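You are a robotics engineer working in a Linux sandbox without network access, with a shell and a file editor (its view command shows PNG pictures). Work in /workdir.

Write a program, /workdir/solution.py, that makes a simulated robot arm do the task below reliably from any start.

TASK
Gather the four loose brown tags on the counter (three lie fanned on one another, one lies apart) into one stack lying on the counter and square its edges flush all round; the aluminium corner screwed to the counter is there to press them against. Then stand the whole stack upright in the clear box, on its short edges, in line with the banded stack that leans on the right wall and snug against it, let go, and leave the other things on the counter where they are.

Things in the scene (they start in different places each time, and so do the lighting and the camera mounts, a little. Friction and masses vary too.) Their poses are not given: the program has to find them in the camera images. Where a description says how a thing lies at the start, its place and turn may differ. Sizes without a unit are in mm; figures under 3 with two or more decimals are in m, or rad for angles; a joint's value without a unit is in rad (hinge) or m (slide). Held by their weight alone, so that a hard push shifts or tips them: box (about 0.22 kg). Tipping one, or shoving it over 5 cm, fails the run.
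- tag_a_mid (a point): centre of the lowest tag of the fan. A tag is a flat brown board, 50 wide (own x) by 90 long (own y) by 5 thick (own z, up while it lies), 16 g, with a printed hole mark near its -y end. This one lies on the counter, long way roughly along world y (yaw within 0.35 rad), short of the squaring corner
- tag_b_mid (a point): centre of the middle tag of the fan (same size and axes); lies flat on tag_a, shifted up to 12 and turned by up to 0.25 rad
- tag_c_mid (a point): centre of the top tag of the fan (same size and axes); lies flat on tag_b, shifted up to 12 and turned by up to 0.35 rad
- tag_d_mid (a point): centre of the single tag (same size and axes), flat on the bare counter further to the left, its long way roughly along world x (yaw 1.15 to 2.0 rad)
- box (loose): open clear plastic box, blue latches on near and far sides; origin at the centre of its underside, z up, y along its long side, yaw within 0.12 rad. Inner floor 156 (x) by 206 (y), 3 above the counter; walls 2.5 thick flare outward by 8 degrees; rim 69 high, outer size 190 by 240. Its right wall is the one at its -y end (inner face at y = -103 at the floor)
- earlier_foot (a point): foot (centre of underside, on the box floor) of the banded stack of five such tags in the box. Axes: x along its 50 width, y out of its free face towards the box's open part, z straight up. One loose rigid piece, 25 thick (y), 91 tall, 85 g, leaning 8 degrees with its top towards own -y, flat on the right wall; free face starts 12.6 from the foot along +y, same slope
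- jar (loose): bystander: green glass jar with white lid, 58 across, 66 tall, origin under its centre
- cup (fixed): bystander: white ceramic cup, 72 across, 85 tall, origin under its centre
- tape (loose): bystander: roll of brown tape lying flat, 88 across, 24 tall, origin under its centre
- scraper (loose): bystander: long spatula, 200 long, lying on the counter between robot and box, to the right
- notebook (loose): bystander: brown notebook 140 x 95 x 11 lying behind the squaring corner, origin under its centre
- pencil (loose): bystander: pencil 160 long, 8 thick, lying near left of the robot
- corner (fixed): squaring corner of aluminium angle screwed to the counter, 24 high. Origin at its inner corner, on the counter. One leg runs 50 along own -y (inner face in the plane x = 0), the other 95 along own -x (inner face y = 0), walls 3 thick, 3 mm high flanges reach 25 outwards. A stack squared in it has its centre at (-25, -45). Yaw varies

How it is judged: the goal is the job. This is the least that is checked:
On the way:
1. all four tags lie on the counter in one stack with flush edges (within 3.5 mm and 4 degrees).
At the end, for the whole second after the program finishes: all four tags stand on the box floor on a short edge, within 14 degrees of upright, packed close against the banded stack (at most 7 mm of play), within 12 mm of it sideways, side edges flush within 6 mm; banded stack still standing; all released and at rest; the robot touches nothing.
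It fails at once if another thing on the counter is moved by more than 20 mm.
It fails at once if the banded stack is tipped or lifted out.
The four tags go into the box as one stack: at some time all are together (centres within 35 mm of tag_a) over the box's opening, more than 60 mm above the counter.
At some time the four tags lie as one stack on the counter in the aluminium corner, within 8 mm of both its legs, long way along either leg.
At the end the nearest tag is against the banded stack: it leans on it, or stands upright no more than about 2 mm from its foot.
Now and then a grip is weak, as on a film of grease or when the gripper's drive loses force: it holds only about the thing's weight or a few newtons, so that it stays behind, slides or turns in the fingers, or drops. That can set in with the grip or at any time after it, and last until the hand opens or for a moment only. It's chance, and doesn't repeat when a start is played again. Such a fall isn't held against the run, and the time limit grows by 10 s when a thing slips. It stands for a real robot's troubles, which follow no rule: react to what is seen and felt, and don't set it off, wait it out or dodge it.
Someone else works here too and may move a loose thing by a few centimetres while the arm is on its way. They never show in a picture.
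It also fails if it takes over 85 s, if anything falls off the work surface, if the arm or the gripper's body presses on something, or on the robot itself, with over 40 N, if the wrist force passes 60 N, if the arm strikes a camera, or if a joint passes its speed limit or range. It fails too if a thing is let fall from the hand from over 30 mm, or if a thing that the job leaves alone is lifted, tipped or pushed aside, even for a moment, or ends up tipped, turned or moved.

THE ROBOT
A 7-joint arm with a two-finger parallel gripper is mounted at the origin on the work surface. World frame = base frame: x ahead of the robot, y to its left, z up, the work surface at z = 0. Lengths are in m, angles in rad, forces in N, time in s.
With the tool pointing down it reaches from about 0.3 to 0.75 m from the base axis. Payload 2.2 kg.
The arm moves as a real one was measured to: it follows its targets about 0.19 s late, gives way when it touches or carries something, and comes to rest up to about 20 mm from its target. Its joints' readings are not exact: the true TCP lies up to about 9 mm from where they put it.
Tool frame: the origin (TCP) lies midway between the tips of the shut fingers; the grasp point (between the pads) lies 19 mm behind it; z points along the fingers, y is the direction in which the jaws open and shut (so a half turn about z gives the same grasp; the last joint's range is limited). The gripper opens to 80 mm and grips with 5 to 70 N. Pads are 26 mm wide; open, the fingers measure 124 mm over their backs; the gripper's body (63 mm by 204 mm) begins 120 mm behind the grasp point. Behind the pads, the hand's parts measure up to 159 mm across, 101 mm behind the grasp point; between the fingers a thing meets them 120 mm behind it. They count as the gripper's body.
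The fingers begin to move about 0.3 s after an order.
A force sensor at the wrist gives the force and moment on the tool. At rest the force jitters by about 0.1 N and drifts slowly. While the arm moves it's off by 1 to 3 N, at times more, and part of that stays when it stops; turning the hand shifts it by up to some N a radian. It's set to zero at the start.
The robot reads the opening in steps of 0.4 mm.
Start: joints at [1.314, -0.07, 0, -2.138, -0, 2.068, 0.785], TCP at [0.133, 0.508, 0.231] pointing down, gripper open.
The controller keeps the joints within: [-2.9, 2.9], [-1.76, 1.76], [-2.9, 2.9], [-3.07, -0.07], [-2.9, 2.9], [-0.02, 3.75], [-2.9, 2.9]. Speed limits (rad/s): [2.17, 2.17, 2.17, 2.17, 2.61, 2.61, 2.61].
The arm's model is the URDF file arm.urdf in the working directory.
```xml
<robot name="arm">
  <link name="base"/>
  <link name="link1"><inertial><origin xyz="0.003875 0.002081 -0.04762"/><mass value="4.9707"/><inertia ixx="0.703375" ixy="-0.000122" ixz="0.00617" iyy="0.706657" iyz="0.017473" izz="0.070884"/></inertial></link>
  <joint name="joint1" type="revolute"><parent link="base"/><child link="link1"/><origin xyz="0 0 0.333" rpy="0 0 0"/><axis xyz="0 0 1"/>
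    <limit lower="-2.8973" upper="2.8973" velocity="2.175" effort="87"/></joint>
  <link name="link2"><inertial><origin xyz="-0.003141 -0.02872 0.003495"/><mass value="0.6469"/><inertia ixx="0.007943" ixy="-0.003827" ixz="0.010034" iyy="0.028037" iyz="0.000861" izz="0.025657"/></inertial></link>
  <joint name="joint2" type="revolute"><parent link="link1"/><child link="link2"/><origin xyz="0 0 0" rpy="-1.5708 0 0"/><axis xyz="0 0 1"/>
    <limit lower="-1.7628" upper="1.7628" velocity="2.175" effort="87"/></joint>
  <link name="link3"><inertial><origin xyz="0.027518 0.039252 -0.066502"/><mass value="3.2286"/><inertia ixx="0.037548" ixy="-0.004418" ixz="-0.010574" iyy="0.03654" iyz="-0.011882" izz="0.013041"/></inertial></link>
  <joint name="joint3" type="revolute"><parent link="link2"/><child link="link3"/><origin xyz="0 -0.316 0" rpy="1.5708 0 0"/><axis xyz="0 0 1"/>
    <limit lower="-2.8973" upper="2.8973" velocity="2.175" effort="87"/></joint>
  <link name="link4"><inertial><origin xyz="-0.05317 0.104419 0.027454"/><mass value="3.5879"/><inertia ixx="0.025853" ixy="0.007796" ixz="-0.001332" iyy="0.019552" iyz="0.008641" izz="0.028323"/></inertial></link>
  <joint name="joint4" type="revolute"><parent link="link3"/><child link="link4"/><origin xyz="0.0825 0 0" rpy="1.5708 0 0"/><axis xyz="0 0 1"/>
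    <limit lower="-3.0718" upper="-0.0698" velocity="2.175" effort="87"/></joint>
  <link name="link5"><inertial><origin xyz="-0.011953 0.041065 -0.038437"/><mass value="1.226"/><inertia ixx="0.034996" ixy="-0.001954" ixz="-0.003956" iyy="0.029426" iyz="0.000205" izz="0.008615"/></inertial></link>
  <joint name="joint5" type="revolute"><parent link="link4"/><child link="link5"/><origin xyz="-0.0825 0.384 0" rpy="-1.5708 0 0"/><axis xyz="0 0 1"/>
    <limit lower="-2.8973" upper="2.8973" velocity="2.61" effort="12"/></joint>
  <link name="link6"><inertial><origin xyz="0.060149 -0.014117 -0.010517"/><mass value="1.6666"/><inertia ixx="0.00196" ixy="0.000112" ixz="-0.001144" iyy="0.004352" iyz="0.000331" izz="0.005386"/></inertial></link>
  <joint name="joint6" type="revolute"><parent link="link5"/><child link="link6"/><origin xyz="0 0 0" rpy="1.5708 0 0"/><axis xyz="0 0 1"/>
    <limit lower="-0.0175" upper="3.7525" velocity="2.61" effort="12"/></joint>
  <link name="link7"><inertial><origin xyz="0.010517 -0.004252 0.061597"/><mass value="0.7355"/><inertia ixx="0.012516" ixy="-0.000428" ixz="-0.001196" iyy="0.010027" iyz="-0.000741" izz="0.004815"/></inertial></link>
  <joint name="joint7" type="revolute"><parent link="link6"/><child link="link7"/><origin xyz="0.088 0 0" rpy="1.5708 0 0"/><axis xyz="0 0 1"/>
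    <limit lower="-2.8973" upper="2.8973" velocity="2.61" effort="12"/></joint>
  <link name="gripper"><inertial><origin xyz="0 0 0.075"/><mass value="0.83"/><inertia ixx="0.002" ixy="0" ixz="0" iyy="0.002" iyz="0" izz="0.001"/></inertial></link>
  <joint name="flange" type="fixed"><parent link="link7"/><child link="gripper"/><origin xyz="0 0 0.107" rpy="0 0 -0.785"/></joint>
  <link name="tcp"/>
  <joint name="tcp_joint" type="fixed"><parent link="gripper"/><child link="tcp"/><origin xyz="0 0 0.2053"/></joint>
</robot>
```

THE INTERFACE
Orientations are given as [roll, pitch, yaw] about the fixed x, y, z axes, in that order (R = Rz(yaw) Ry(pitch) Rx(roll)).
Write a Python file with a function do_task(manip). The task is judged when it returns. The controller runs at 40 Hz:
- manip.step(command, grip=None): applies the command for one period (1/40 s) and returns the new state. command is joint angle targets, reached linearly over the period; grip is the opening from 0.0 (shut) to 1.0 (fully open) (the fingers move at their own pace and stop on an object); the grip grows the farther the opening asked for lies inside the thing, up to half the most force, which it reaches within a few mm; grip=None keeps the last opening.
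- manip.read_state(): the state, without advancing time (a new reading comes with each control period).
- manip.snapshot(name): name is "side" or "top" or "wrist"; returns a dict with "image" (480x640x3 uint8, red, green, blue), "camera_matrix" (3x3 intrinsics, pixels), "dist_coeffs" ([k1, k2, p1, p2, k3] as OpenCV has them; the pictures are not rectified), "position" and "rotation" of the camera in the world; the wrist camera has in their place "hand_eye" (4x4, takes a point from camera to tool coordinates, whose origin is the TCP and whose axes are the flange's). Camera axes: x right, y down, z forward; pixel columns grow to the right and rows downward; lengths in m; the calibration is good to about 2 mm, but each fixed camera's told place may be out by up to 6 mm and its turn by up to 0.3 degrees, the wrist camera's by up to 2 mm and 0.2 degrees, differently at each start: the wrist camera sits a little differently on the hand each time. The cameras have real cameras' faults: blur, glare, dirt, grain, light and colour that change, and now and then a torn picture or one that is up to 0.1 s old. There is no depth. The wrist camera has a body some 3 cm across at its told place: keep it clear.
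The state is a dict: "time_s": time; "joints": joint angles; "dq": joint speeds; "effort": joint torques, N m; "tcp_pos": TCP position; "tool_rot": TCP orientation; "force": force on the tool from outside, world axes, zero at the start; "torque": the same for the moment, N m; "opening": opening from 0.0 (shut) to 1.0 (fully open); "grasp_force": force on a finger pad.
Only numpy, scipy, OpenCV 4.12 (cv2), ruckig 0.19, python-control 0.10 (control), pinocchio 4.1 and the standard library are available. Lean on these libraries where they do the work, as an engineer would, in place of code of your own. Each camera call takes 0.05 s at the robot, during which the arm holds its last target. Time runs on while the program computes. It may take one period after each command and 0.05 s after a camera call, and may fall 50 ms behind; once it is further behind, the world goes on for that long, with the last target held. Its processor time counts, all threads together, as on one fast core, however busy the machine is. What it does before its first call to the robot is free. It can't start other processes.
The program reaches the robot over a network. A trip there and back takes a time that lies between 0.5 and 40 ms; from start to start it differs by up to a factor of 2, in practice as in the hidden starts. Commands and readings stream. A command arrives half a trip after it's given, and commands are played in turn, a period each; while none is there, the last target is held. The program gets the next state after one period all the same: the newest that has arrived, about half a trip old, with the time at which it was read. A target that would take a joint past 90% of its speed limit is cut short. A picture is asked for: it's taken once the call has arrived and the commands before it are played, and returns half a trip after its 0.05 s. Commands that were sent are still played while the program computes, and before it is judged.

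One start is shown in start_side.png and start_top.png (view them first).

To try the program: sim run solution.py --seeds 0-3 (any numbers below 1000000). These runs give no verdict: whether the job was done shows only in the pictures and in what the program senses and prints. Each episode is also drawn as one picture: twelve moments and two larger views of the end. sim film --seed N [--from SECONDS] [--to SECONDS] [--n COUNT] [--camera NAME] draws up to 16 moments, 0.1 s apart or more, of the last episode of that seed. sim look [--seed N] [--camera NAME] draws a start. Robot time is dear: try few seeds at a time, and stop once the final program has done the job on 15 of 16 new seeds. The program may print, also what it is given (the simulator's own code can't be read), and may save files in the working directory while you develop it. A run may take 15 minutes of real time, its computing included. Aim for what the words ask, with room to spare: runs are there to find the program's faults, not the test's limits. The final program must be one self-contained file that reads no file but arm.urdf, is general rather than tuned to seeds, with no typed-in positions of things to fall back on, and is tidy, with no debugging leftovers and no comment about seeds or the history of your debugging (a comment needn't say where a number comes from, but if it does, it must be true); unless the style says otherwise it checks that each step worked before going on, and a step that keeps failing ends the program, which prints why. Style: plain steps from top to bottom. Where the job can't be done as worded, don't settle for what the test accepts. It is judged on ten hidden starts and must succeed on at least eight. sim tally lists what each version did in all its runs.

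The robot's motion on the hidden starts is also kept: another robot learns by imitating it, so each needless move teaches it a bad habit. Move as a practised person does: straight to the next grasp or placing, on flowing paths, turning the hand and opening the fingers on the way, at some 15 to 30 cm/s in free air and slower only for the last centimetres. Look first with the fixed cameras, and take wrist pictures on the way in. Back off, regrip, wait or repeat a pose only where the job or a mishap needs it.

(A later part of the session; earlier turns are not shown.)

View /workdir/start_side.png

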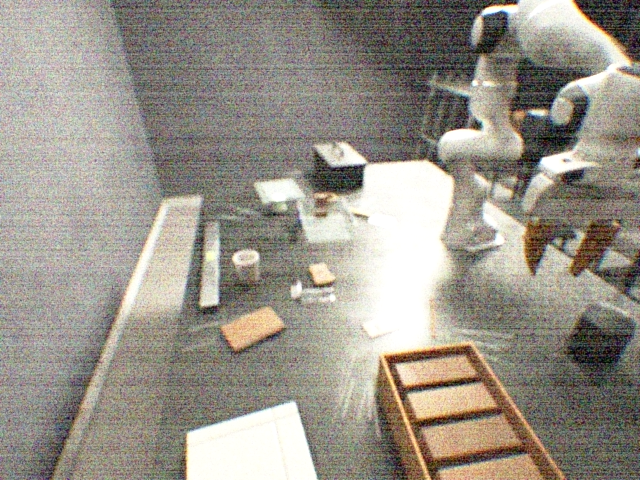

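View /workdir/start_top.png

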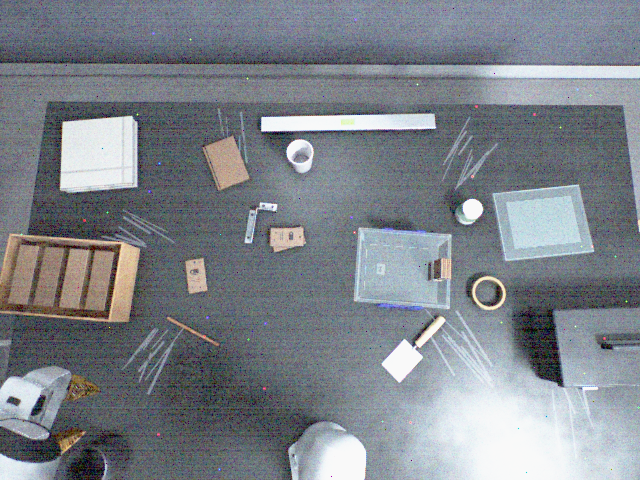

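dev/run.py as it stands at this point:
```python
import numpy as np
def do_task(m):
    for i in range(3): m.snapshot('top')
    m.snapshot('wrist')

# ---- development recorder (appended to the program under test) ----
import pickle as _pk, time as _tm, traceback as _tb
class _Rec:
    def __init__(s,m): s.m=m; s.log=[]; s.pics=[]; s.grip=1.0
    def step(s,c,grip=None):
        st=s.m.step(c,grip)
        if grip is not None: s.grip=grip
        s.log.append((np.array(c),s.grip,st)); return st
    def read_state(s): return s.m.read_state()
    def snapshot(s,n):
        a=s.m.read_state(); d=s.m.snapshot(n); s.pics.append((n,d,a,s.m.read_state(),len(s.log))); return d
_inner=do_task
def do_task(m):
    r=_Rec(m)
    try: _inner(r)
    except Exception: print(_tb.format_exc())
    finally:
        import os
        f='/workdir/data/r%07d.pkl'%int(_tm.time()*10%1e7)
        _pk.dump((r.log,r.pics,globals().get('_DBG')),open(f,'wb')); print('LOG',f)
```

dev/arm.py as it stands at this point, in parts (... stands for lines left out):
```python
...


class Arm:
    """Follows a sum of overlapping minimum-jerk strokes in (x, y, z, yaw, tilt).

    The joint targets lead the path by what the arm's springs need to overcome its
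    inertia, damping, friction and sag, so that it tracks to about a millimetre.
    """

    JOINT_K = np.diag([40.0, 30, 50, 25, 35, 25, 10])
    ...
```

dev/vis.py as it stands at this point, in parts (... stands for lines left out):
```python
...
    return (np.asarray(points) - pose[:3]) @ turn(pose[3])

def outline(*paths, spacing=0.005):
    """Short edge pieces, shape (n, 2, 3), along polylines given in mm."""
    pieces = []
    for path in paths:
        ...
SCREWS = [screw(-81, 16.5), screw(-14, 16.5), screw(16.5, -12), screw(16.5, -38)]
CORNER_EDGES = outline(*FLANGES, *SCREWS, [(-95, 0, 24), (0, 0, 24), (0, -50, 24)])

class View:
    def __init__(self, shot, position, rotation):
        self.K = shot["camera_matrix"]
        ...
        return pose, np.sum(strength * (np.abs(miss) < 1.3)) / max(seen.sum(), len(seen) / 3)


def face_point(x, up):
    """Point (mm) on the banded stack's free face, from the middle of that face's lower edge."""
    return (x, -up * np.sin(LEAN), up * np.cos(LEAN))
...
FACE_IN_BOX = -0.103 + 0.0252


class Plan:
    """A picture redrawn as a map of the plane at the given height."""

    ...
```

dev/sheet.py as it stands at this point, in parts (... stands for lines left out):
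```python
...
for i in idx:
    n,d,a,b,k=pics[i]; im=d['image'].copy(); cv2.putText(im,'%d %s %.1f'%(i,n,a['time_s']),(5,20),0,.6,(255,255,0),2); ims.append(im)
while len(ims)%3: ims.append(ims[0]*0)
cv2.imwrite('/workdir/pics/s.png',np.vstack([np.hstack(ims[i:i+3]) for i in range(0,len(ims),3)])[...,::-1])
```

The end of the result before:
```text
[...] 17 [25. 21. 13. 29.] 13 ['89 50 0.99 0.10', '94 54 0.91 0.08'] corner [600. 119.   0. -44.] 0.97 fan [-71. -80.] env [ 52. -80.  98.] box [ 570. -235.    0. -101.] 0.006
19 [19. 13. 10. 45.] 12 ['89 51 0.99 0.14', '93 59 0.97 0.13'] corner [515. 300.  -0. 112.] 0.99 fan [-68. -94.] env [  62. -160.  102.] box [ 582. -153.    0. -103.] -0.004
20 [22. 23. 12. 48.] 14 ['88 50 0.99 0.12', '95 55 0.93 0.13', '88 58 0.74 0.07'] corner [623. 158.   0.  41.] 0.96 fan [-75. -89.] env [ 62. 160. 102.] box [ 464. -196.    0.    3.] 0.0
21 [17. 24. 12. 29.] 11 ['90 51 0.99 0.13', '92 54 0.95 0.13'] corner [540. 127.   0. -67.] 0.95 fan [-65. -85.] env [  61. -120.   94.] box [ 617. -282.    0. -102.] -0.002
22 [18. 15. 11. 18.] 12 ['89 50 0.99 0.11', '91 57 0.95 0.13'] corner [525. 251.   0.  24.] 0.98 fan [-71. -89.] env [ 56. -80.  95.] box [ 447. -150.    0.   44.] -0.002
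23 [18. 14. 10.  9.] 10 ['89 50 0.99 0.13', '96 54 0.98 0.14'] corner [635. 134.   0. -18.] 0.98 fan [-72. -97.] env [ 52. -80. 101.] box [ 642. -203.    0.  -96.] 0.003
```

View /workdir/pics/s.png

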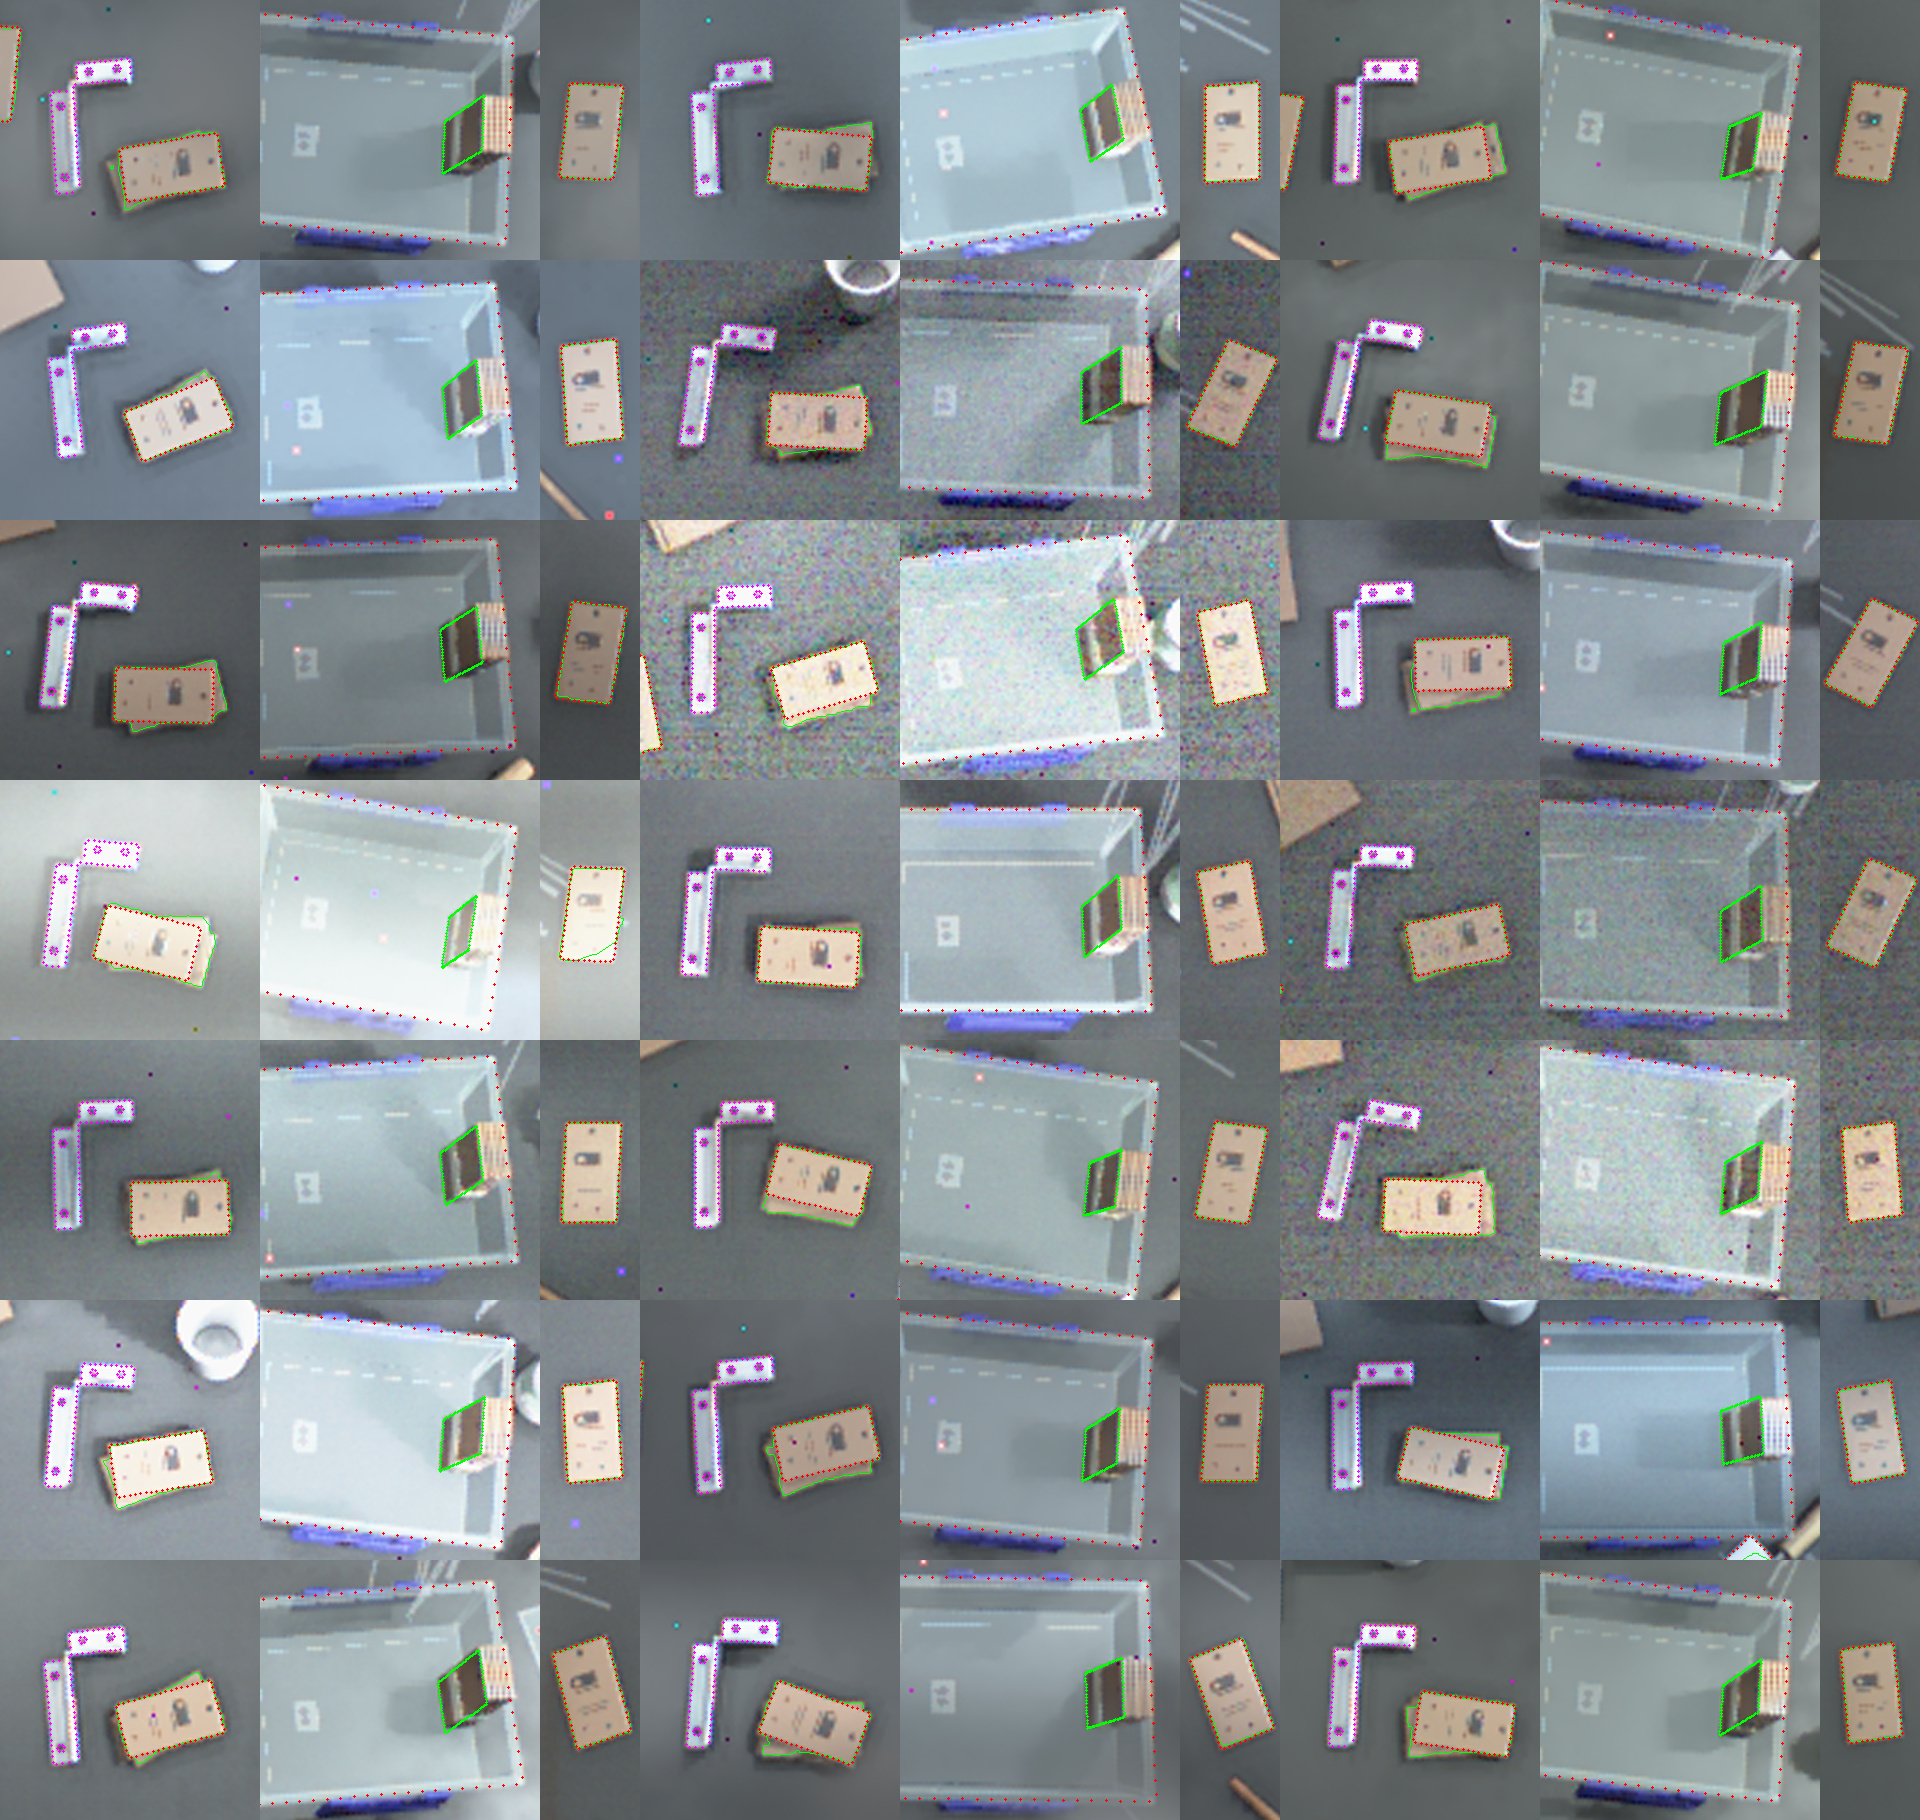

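```bash
cd /workdir; cat > solution.py <<'E'
"""Gather four tags, square them in the aluminium corner and stand them in the clear box."""
import cv2
import numpy as np
import pinocchio as pin
from scipy import ndimage

DT = 1 / 40
TAG_W, TAG_L, TAG_T = 0.050, 0.090, 0.005
LEAN = np.radians(8)
BOX_FLOOR = 0.003
FACE_IN_BOX = -0.103 + 0.0252

WIDE, NARROW, LIGHT, FIRM = 0.080, 0.063, 0.0495, 0.040
TAIL_GRIP = 0.019
PRESS_END = -0.065
GRIP_TILT = 0.6
TIP_HALF_WIDTH = 0.0083


class Mishap(Exception):
    """A step did not do what it should have."""


def turn(yaw):
    c, s = np.cos(yaw), np.sin(yaw)
    return np.array([[c, -s, 0], [s, c, 0], [0, 0, 1]])


def place(pose, points):
    """World position of points given in the frame at pose = (x, y, z, yaw)."""
    return np.asarray(points) @ turn(pose[3]).T + pose[:3]


def local(pose, points):
    return (np.asarray(points) - pose[:3]) @ turn(pose[3])


def nearest_heading(yaw, wanted):
    """Of the two headings along a line, the one closer to the wanted one."""
    return wanted + (yaw - wanted + np.pi / 2) % np.pi - np.pi / 2


MODEL = pin.buildModelFromUrdf("arm.urdf")
DATA = MODEL.createData()
TCP = MODEL.getFrameId("tcp")


def hand_rotation(pose):
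    """Tool x heads along the yaw; the fingers point down, swung that way by the tilt."""
    return pin.rpy.rpyToMatrix(np.pi, -pose[4], pose[3])


def forward(q):
    pin.framesForwardKinematics(MODEL, DATA, q)
    return DATA.oMf[TCP].translation.copy(), DATA.oMf[TCP].rotation.copy()


def jacobian(q):
    return pin.computeFrameJacobian(MODEL, DATA, q, TCP, pin.LOCAL_WORLD_ALIGNED).copy()


def inverse(pose, q):
    """Joints near q that put the tool at pose = (x, y, z, yaw, tilt). Joint 3 stays put."""
    free = [0, 1, 3, 4, 5, 6]
    goal, q = hand_rotation(pose), q.copy()
    for _ in range(3):
        p, R = forward(q)
        J = jacobian(q)[:, free]
        error = np.r_[pose[:3] - p, pin.log3(goal @ R.T)]
        q[free] += J.T @ np.linalg.solve(J @ J.T + 1e-5 * np.eye(6), error)
    return q


class Arm:
    """Follows a sum of overlapping minimum-jerk strokes in (x, y, z, yaw, tilt).

    The joint targets lead the path by what the arm's springs need to overcome its
    inertia, damping, friction and sag, so that it tracks to about a millimetre.
    """

    JOINT_K = np.diag([40.0, 30, 50, 25, 35, 25, 10])
    JOINT_D = np.diag([4.4, 6.5, 5.9, 5.3, 3.1, 2, 1])
    FLANGE_K = np.diag([400.0] * 3 + [15.0] * 3)
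    FLANGE_D = np.diag([37.0] * 3 + [2.0] * 3)
    ROTORS = np.diag([0.18, 0.14, 0.11, 0.11, 0.06, 0.05, 0.04])
    FRICTION = np.array([0.72, 1.0, 0.66, 0.74, 0.78, 0.59, 0.35])
    TORQUE_BIAS = np.array([0, 0.19, 0.19, -0.48, 0.07, 0.05, 0])
    EXTRA_WEIGHT = 4.2
    LEAD = 3 * DT

    def __init__(self, manip):
        self.manip = manip
        self.state = manip.read_state()
        self.q = np.array(self.state["joints"])
        self.clock = 0.0
        self.trim = np.zeros(7)
        self.opening = WIDE
        self.halt()

    def pose(self):
        p, R = forward(np.array(self.state["joints"]))
        yaw = np.arctan2(R[0, 1], -R[1, 1])
        return np.r_[p, (yaw + np.pi / 2) % (2 * np.pi) - np.pi / 2, np.arctan2(R[2, 0], -R[2, 2])]

    def halt(self):
        self.base, self.strokes, self.drift = self.pose(), [], None

    def goal(self):
        return self.base + sum(step for _, _, step in self.strokes)

    def reference(self, t):
        pose = self.base.copy()
        for start, duration, step in self.strokes:
            u = min(max((t - start) / duration, 0.0), 1.0)
            pose += step * u**3 * (10 - 15 * u + 6 * u * u)
        if self.drift:
            start, velocity = self.drift
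            age = max(t - start, 0.0)
            pose[:3] += velocity * (np.hypot(age, 0.1) - 0.1)
        return pose

    def tick(self):
        """One control period."""
        before = self.state["time_s"]
        self.state = self.manip.read_state()
        self.clock += min(self.state["time_s"] - before, 0.1)
        self.q = inverse(self.reference(self.clock), self.q)
        error = self.q - self.state["joints"]
        last, q, coming = (inverse(self.reference(self.clock + self.LEAD + k * DT), self.q) for k in (-1, 0, 1))
        dq, ddq = (coming - last) / (2 * DT), (coming - 2 * q + last) / DT**2
        J = jacobian(q)
        axis = forward(q)[1][:, 2]
        flange, centre = J.copy(), J.copy()
        flange[:3] += pin.skew(0.2053 * axis) @ J[3:]
        centre[:3] += pin.skew(0.07 * axis) @ J[3:]
        K = self.JOINT_K + flange.T @ self.FLANGE_K @ flange
        D = self.JOINT_D + flange.T @ self.FLANGE_D @ flange
        if not self.drift:
            self.trim += DT * K @ np.clip(error, -0.003, 0.003)
        torque = ((pin.crba(MODEL, DATA, q) + self.ROTORS) @ ddq + D @ dq
                  + self.FRICTION * np.tanh((dq + 8 * error) / 0.008)
                  + self.EXTRA_WEIGHT * centre[2] + self.TORQUE_BIAS + self.trim)
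        self.state = self.manip.step(q + error + np.linalg.solve(K, torque), self.opening / WIDE)
        self.clock += DT

    def start(self, pose, duration=None):
        """Begin a stroke from the present goal to pose, on top of those still running."""
        step = np.array(pose) - self.goal()
        if duration is None:
            reach = np.linalg.norm(step[:3])
            duration = max(0.35 + 1.2 * np.sqrt(reach) + 1.6 * reach, 0.4 + 0.8 * abs(step[3]), 0.4 + 1.1 * abs(step[4]))
        self.strokes.append((self.clock + self.LEAD, duration, step))

    def shift(self, x=0.0, y=0.0, z=0.0, duration=None):
        self.start(self.goal() + (x, y, z, 0, 0), duration)

    def left(self):
        return max([start + duration for start, duration, _ in self.strokes], default=0) - self.clock

    def wait(self, seconds):
        end = self.clock + seconds - DT / 2
        while self.clock < end:
            self.tick()

    def finish(self, early=0.0):
        self.wait(self.left() - early)

    def creep(self, velocity, distance, force, arrived=lambda: False):
        """Run the strokes out into a steady slow move. True if it is stopped by the force (N)."""
        self.finish(early=0.3)
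        velocity = np.array(velocity)
        speed = np.linalg.norm(velocity)
        self.drift = (self.clock + self.LEAD, velocity)
        free = self.state["force"]
        end = self.clock + self.LEAD + 0.1 + distance / speed
        felt = False
        while not (felt or arrived()) and self.clock < end:
            self.tick()
            felt = (free - self.state["force"]) @ velocity / speed > force
        intended = self.goal()
        self.halt()
        self.base[3:] = intended[3:]
        return felt

    def touch_down(self, distance):
        """Lower the hand onto what is below and ease off it. Gives the height of contact."""
        intended = self.goal()
        if not self.creep((0, 0, -0.022), distance, 3.5):
            raise Mishap("nothing was felt under the hand")
        self.base[:2] = intended[:2]
        self.base[2] += 0.0005
        return self.base[2]

    def gap(self):
        return self.state["opening"] * WIDE

    def settle_fingers(self, seconds=0.35):
        self.wait(seconds)
        gaps = []
        while len(gaps) < 40 and (len(gaps) < 3 or abs(gaps[-1] - gaps[-3]) > 0.0005):
            self.tick()
            gaps.append(self.gap())

    def fingers(self, opening):
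        self.opening = opening
        self.settle_fingers()

    def top_view(self, count=1):
        shots = [self.manip.snapshot("top") for _ in range(count)]
        shot = dict(shots[0], image=np.mean([s["image"] for s in shots], 0, np.float32).astype(np.uint8))
        return View(shot, shot["position"], pin.rpy.rpyToMatrix(np.array(shot["rotation"])))

    def wrist_view(self):
        before = self.manip.read_state()
        shot = self.manip.snapshot("wrist")
        after = self.manip.read_state()
        share = np.clip(1 - 0.045 / max(after["time_s"] - before["time_s"], 0.01), 0, 1)
        p, R = forward(before["joints"] + share * (after["joints"] - before["joints"]))
        return WristView(shot, p, R, self.gap())


def outline(*paths, spacing=0.005):
    """Short edge pieces, shape (n, 2, 3), along polylines given in mm."""
    pieces = []
    for path in paths:
        path = np.array(path, float) / 1000
        for a, b in zip(path, path[1:]):
            ends = np.linspace(a, b, max(1, round(np.linalg.norm(b - a) / spacing)) + 1)
            pieces.extend(zip(ends, ends[1:]))
    return np.array(pieces)


def rectangle(x, y, z):
    return [(x, y, z), (-x, y, z), (-x, -y, z), (x, -y, z), (x, y, z)]


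def screw(x, y):
    return [(x + 3.7 * np.cos(a), y + 3.7 * np.sin(a), 4) for a in np.linspace(0, 2 * np.pi, 7)]


def on_face(*points):
    """Points given across and up a leaning tag, from the middle of its lower edge."""
    return [(x, -up * np.sin(LEAN), up * np.cos(LEAN)) for x, up in points]


TAG_EDGES = outline(rectangle(45, 25, 0))
RIM_EDGES = outline(rectangle(95, 120, 69), spacing=0.012)
CORNER_EDGES = outline([(-95, 8, 3), (-95, 25, 3), (0, 25, 3), (0, 8, 3)],
                       [(8, 0, 3), (25, 0, 3), (25, -50, 3), (8, -50, 3)],
                       [(-95, 0, 24), (0, 0, 24), (0, -50, 24)],
                       screw(-81, 16.5), screw(-14, 16.5), screw(16.5, -12), screw(16.5, -38))
FACE_EDGES = outline(on_face((-25, 90), (-25, 0), (25, 0), (25, 90), (-25, 90)), spacing=0.003)
FINGER = np.array([(x, y, z) for x in (-0.014, 0.014) for y, z in
                   [(0, 0), (0.003, 0), (0.016, -0.03), (0.027, -0.07), (0.03, -0.11), (0, -0.11)]])
E
python3 - <<'E'
s=open('/workdir/dev/vis.py').read()
a=s.index('class View:'); b=s.index('def face_point'); c=s.index('class Plan:')
wv='''
class WristView(View):
    """A wrist picture taken with the tool at p, R; the fingers are masked."""

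    def __init__(self, shot, p, R, gap):
        super().__init__(shot, p + R @ shot["hand_eye"][:3, 3], R @ shot["hand_eye"][:3, :3])
        self.shot, self.gap, self.tool = shot, gap, (p, R)
        for side in (-1, 1):
            self.hide(p + ((FINGER + (0, gap / 2, 0)) * (1, side, 1)) @ R.T, margin=2)

    def as_if_from(self, hand):
        """The same picture with the hand at another pose: what it holds is then where it was picked."""
        return WristView(self.shot, hand[:3], hand_rotation(hand), self.gap)

    def hide_held(self, hand, top, thickness):
        block = [(x, y, z) for x in (-0.045, 0.045) for y in (-0.025, 0.025) for z in (0, -thickness)]
        p, R = self.tool
        self.hide(p + (place(top, block) - hand[:3]) @ hand_rotation(hand) @ R.T)


'''
open('/workdir/solution.py','a').write('\n\n'+s[a:b].rstrip()+'\n\n'+wv+s[c:])
E
cat >> solution.py <<'E'


def N(arm, *a):
    print('%.2f' % arm.state['time_s'], *[np.round(x * 1e3, 1).tolist() if isinstance(x, np.ndarray) else round(x, 4) if isinstance(x, float) else x for x in a])
_DBG = []
def DB(view, *models):
    _DBG.append((view.image, view.clear, [view.project(place(p, e)).mean(1) for e, p in models]))


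def tail_grip(pile, heading):
    """Hand pose across the rear end of a pile, turned so that the pile is narrow there."""
    options = []
    for change in np.arange(-0.12, 0.13, 0.04):
        frame = np.r_[pile.pose[:3], nearest_heading(pile.pose[3], heading) + change]
        points = local(frame, pile.points)
        along = np.partition(points[:, 0], 60)[60] - 0.002 + TAIL_GRIP
        across = points[np.abs(points[:, 0] - along) < 0.015, 1]
        grip = place(frame, (along, (across.min() + across.max()) / 2, 0))
        options.append((np.ptp(across) + 0.03 * abs(change), np.r_[grip, frame[3], 0]))
    return min(options, key=lambda option: option[0])[1]


def at_height(pose, z):
    return np.r_[pose[:2], z, pose[3:]]


def do_task(manip):
    arm = Arm(manip)
    view = arm.top_view(2)
    patches = brown_patches(view)
    piles = sorted((p for p in find_tags(view, patches) if p.match > 0.78), key=lambda p: -p.pose[1])
    single, fan = piles[:2]
    corner_top, m = find_corner(view, fan)
    box, face = find_box(view, patches)
    N(arm, 'survey', single.top, fan.pose, corner_top, face)

    # pick
    tag = np.r_[single.top[:2], TAG_T, nearest_heading(single.top[3], 0)]
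    grip_on = lambda tag: np.r_[place(tag, (TAIL_GRIP - TAG_L / 2, 0, 0)), tag[3], 0]
    arm.opening = NARROW
    arm.start(at_height(grip_on(tag), 0.11))
    arm.finish(early=0.6)
    arm.shift(z=-0.065, duration=0.9)
    arm.wait(0.55)
    view = arm.wrist_view()
    g = view.search(TAG_EDGES, tag, 0.055, np.arange(-0.3, 0.31, 0.075), 3)
    tag, m = view.fit(TAG_EDGES, g, 0.01)
    DB(view, (TAG_EDGES, tag)); N(arm, 'tag', tag, m, 'top-wrist', tag[:2] - single.top[:2])
    arm.start(at_height(grip_on(tag), tag[2] + 0.004), 0.7)
    floor = arm.touch_down(0.025)
    N(arm, 'floor', floor, 'vis', tag[2] - TAG_T)
    arm.opening = FIRM
    view = arm.top_view()
    fan = min(find_tags(view, brown_patches(view)), key=lambda p: np.linalg.norm(p.pose[:2] - fan.pose[:2]))
    arm.settle_fingers(0.3)
    hand = arm.pose()
    held = np.r_[place(hand, (TAG_L / 2 - TAIL_GRIP, 0, TAG_T)), hand[3]]
    N(arm, 'gripped', arm.gap(), arm.state['grasp_force'], fan.pose)

    # lay on the fan
    grip = tail_grip(fan, np.pi / 2)
    arm.shift(z=0.07, duration=0.7)
    arm.wait(0.2)
    arm.start(at_height(grip, floor + 0.07))
    arm.finish(early=0.45)
    arm.shift(z=-0.025, duration=0.7)
    arm.wait(0.4)
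    view = arm.wrist_view()
    v2 = view.as_if_from(hand)
    h2, m = v2.fit(TAG_EDGES, held, 0.005)
    DB(v2, (TAG_EDGES, h2)); N(arm, 'held', local(held, h2[:3]), h2[3] - held[3], m)
    view.hide_held(hand, h2, TAG_T)
    corner, m = view.fit(CORNER_EDGES, view.search(CORNER_EDGES, at_height(corner_top, floor), 0.025, [-0.04, 0, 0.04], 2), 0.004)
    end = (0.01, -0.04, 0)
    offset = place(corner, end) - place(corner_top, end)
    DB(view, (CORNER_EDGES, corner)); N(arm, 'corner', corner, m, 'offset', offset)
    corner = np.r_[corner_top[:3] + offset, corner_top[3]]
    grip[:2] += offset[:2]
    arm.start(at_height(grip, floor + 3 * TAG_T + 0.006), 0.55)
    top = arm.touch_down(0.02)
    N(arm, 'pile top', top - 0.015)
    arm.fingers(WIDE)
    view = arm.wrist_view(); DB(view)
    arm.start(at_height(grip, top - 3 * TAG_T + 0.004), 0.5)
    floor = arm.touch_down(0.015)
    N(arm, 'floor', floor)
    arm.fingers(LIGHT)
    N(arm, 'light', arm.gap(), arm.state['grasp_force'])
    view = arm.wrist_view(); DB(view)

    # square
    corner[2] = floor
    in_corner = lambda x, y: np.r_[place(corner, (x, y, 0)), corner[3] + np.pi / 2, 0]
    arm.start(in_corner(-0.029, -0.088), 1.0)
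    arm.finish(early=0.1)
    view = arm.wrist_view()
    view.hide_held(arm.pose(), np.r_[place(arm.pose(), (TAG_L / 2 - TAIL_GRIP, 0, 0.02)), arm.pose()[3]], 0.02)
    corner, m = view.fit(CORNER_EDGES, view.search(CORNER_EDGES, corner, 0.012, [-0.04, 0, 0.04], 2), 0.002)
    DB(view, (CORNER_EDGES, corner)); N(arm, 'corner', corner, m)
    corner[2] = floor
    arm.start(in_corner(-0.022, -0.084), 0.5)
    felt = arm.creep(turn(corner[3]) @ (0, 0.03, 0), 0.04, 16, lambda: local(corner, arm.pose()[:3])[1] > PRESS_END - 0.001)
    N(arm, 'pressed', felt, local(corner, arm.pose()[:3]), np.round(arm.state['force'], 1).tolist(), arm.gap(), arm.state['grasp_force'])
    x = local(corner, arm.pose()[:3])[0]
    arm.opening = NARROW
    arm.wait(0.4)
    grip = in_corner(x, PRESS_END) + (0, 0, TIP_HALF_WIDTH * np.sin(GRIP_TILT) + 0.003, 0, GRIP_TILT)
    arm.start(grip)
    z = arm.touch_down(0.012)
    N(arm, 'tilt floor', z - TIP_HALF_WIDTH * np.sin(GRIP_TILT))
    arm.opening = FIRM
    arm.tick()
    view = arm.wrist_view()
    floor = z - TIP_HALF_WIDTH * np.sin(GRIP_TILT)
    c2, m = view.fit(CORNER_EDGES, view.search(CORNER_EDGES, at_height(corner, floor), 0.012, [0], 2), 0.002)
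    stack, m2 = view.fit(TAG_EDGES, np.r_[place(c2, (-0.025, -0.045, 0.02)), c2[3] + np.pi / 2], 0.004)
    DB(view, (CORNER_EDGES, c2), (TAG_EDGES, stack)); N(arm, 'stack', c2, m, local(c2, stack[:3]), stack[3] - c2[3] - np.pi / 2, m2)
    view = arm.top_view(); DB(view)
    b2, f2 = find_box(view, brown_patches(view))
    N(arm, 'box', f2)
    if f2 is not None:
        box, face = b2, f2
    arm.settle_fingers(0.15)
    hand = arm.pose()
    N(arm, 'gripped', arm.gap(), arm.state['grasp_force'], np.round(arm.state['force'], 1).tolist())

    # carry
    def upright(face, stack, away, up):
        pose = np.r_[0, 0, 0, face[3] + np.pi / 2, hand[4] - np.pi / 2 + LEAN]
        foot = (place(stack, (TAG_L / 2, 0, -4 * TAG_T)) - hand[:3]) @ hand_rotation(hand)
        pose[:3] = place(face, (0, away, up)) - hand_rotation(pose) @ foot
        return pose

    above = upright(face, stack, 0.048, 0.105)
    back = turn(corner[3]) @ (-0.006, -0.008, 0)
    arm.shift(back[0], back[1], above[2] - hand[2], 1.2)
    arm.wait(0.35)
    arm.start(above)
    arm.finish(early=0.1)
    view = arm.wrist_view()
    v2 = view.as_if_from(hand)
    s2, m = v2.fit(TAG_EDGES, stack, 0.002)
    DB(v2, (TAG_EDGES, s2)); N(arm, 'held', local(stack, s2[:3]), s2[3] - stack[3], m)
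    view.hide_held(hand, s2, 4 * TAG_T)
    face[2] = floor + BOX_FLOOR
    f2, m = view.fit(FACE_EDGES, view.search(FACE_EDGES, face, 0.045, [-0.08, 0, 0.08], 2))
    DB(view, (FACE_EDGES, f2)); N(arm, 'face', f2, m, f2 - face)
    face, stack = f2, s2
    ray = face[:3] - view.position
    arm.start(upright(face, stack, 0.007, 0.007))
    z = arm.touch_down(0.02)
    dz = z - upright(face, stack, 0, 0)[2]
    face[:3] += ray * dz / ray[2]
    N(arm, 'box floor dz', dz)
    arm.start(upright(face, stack, 0.003, 0.001), 0.4)
    felt = arm.creep(turn(face[3]) @ (0, -0.008, 0), 0.005, 1.0)
    N(arm, 'snug', felt, local(face, arm.pose()[:3] - upright(face, stack, 0, 0)[:3] + face[:3]))
    arm.fingers(NARROW)
    arm.start(upright(face, stack, 0.04, 0.06))
    arm.finish()
    view = arm.wrist_view()
    new = np.r_[place(face, (0, 0.0202, 0)), face[3]]
    new, m = view.fit(FACE_EDGES, view.search(FACE_EDGES, new, 0.012, [0], 2), 0.001)
    DB(view, (FACE_EDGES, new)); N(arm, 'end', local(face, new[:3]), new[3] - face[3], m)
    DB(arm.top_view())
E
cat > dev/go.sh <<'E'
#!/bin/bash
cd /workdir; cat ${2:-solution.py} dev/rec.py > dev/run.py; sim run dev/run.py --seeds $1 > dev/out.txt; cat dev/out.txt
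grep -E '^seed [0-9]+:|LOG' dev/out.txt | awk '/^seed/{s=$2} /LOG/{print s,$2}' | tr -d : >> data/index.txt
E
chmod +x dev/go.sh
cat > dev/dbg.py <<'E'
import sys,pickle,numpy as np,cv2
def load(seed):
    return pickle.load(open([l.split()[1] for l in open('/workdir/data/index.txt') if l.split()[0]==str(seed)][-1],'rb'))
if __name__=='__main__':
  ims=[]
  for seed in sys.argv[1].split(','):
    log,pics,dbg=load(seed)
    idx=[int(i) for i in sys.argv[2].split(',')] if len(sys.argv)>2 and sys.argv[2]!='all' else range(len(dbg))
    for i in idx:
        if i>=len(dbg): continue
        im,clear,ms=dbg[i]; im=im.copy(); cv2.drawContours(im,cv2.findContours(1-clear,0,1)[0],-1,(0,120,255),1)
        for m in ms:
            for p in m: cv2.circle(im,(int(p[0]*16),int(p[1]*16)),22,(255,0,0),-1,cv2.LINE_AA,4)
        cv2.putText(im,'%s/%d'%(seed,i),(5,20),0,.6,(255,255,0),2); ims.append(im)
  n=int(sys.argv[3]) if len(sys.argv)>3 else 3
  while len(ims)%n: ims.append(ims[0]*0)
  o=np.vstack([np.hstack(ims[i:i+n]) for i in range(0,len(ims),n)])[...,::-1]
  if n>3: o=cv2.resize(o,None,fx=3/n,fy=3/n,interpolation=cv2.INTER_AREA)
  cv2.imwrite('/workdir/pics/s.png',o)
E
dev/go.sh 0-1; python3 dev/dbg.py 0
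```

View /workdir/pics/s.png

```text
seed 0: ran (19.79 s, 0.11 s of it while the program computed)
  peaks (forces smoothed over 0.04 s; joint_speed as a share of its limit): {'wrist_N': 10.64, 'joint_speed': 0.79}
  printed:
    0.00 survey [595.1, 322.7, 10.0, 3066.7] [502.3, 154.3, 10.0, 1769.3] [578.4, 241.4, 0.0, 77.4] [596.3, -295.0, 3.0, -121.2]
    2.08 tag [596.6, 327.0, 12.4, -44.0] 0.9948 top-wrist [1.5, 4.3]
    3.28 floor 0.0047 vis 0.0074
    3.67 gripped 0.0628 0.9587 [502.3, 153.1, 10.0, 1776.0]
    5.74 held [-1.4, 0.1, 1.9] 0.0048 0.9559
    5.74 corner [575.8, 242.3, 7.7, 110.6] 0.8505 offset [-1.3, 1.3, 7.7]
    6.55 pile top 0.0047
    7.97 floor 0.0042
    8.72 light 0.0499 2.468
    9.68 corner [577.7, 241.8, 4.7, 102.0] 0.5736
    11.04 pressed False [-24.7, -64.8, 0.3] [-2.7, -5.6, 2.3] 0.0495 2.9517
    12.74 tilt floor 0.0041
    12.77 stack [577.2, 239.3, 0.5, 110.7] 0.7357 [-26.4, -45.2, 24.1] -0.0083 0.7737
    12.77 box [597.3, -294.9, 3.0, -120.3]
    13.06 gripped 0.0628 0.7552 [-0.9, -0.3, 2.2]
    15.36 held [-2.0, -2.0, -2.9] 0.0172 0.9695
    15.36 face [597.9, -298.2, 7.1, -92.1] 0.9111 [0.5, -3.3, 0.0, 28.2]
    16.52 box floor dz 0.0002
    16.93 snug True [-0.4, 2.8, -0.3]
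    18.38 end [0.1, 23.2, 1.7] 0.0511 0.9963
    LOG /workdir/data/r9222211_d059.pkl
seed 1: ran (7.51 s, 0.06 s of it while the program computed)
  peaks (forces smoothed over 0.04 s; joint_speed as a share of its limit): {'wrist_N': 27.37, 'joint_speed': 0.8}
  printed:
    0.00 survey [450.7, 467.0, 10.0, -3100.8] [437.1, 187.7, 10.0, 1575.1] [504.4, 284.8, 0.0, 64.4] [534.4, -216.6, 3.0, 108.8]
    1.62 tag [461.8, 468.1, 9.5, 69.2] 0.9779 top-wrist [11.1, 1.1]
    2.58 floor 0.0249 vis 0.0045
    2.94 gripped 0.0628 2.455 [436.7, 187.2, 10.0, 1577.4]
    4.77 held [-1.2, 1.2, -1.7] -0.0953 0.4898
    4.77 corner [507.9, 278.5, 12.9, 103.6] 0.838 offset [5.1, -5.7, 12.9]
    Traceback (most recent call last):
      File "/workdir/dev/run.py", line 647, in do_task
        try: _inner(r)
             ~~~~~~^^^
      File "/workdir/dev/run.py", line 546, in do_task
        top = arm.touch_down(0.02)
      File "/workdir/dev/run.py", line 189, in touch_down
        raise Mishap("nothing was felt under the hand")
    program.Mishap: nothing was felt under the hand
    
    LOG /workdir/data/r9222187_a83e.pkl
seed 0 drawn, picture: /workdir/pics/film_33_0.png
seed 1 drawn, picture: /workdir/pics/film_33_1.png
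2 run
```

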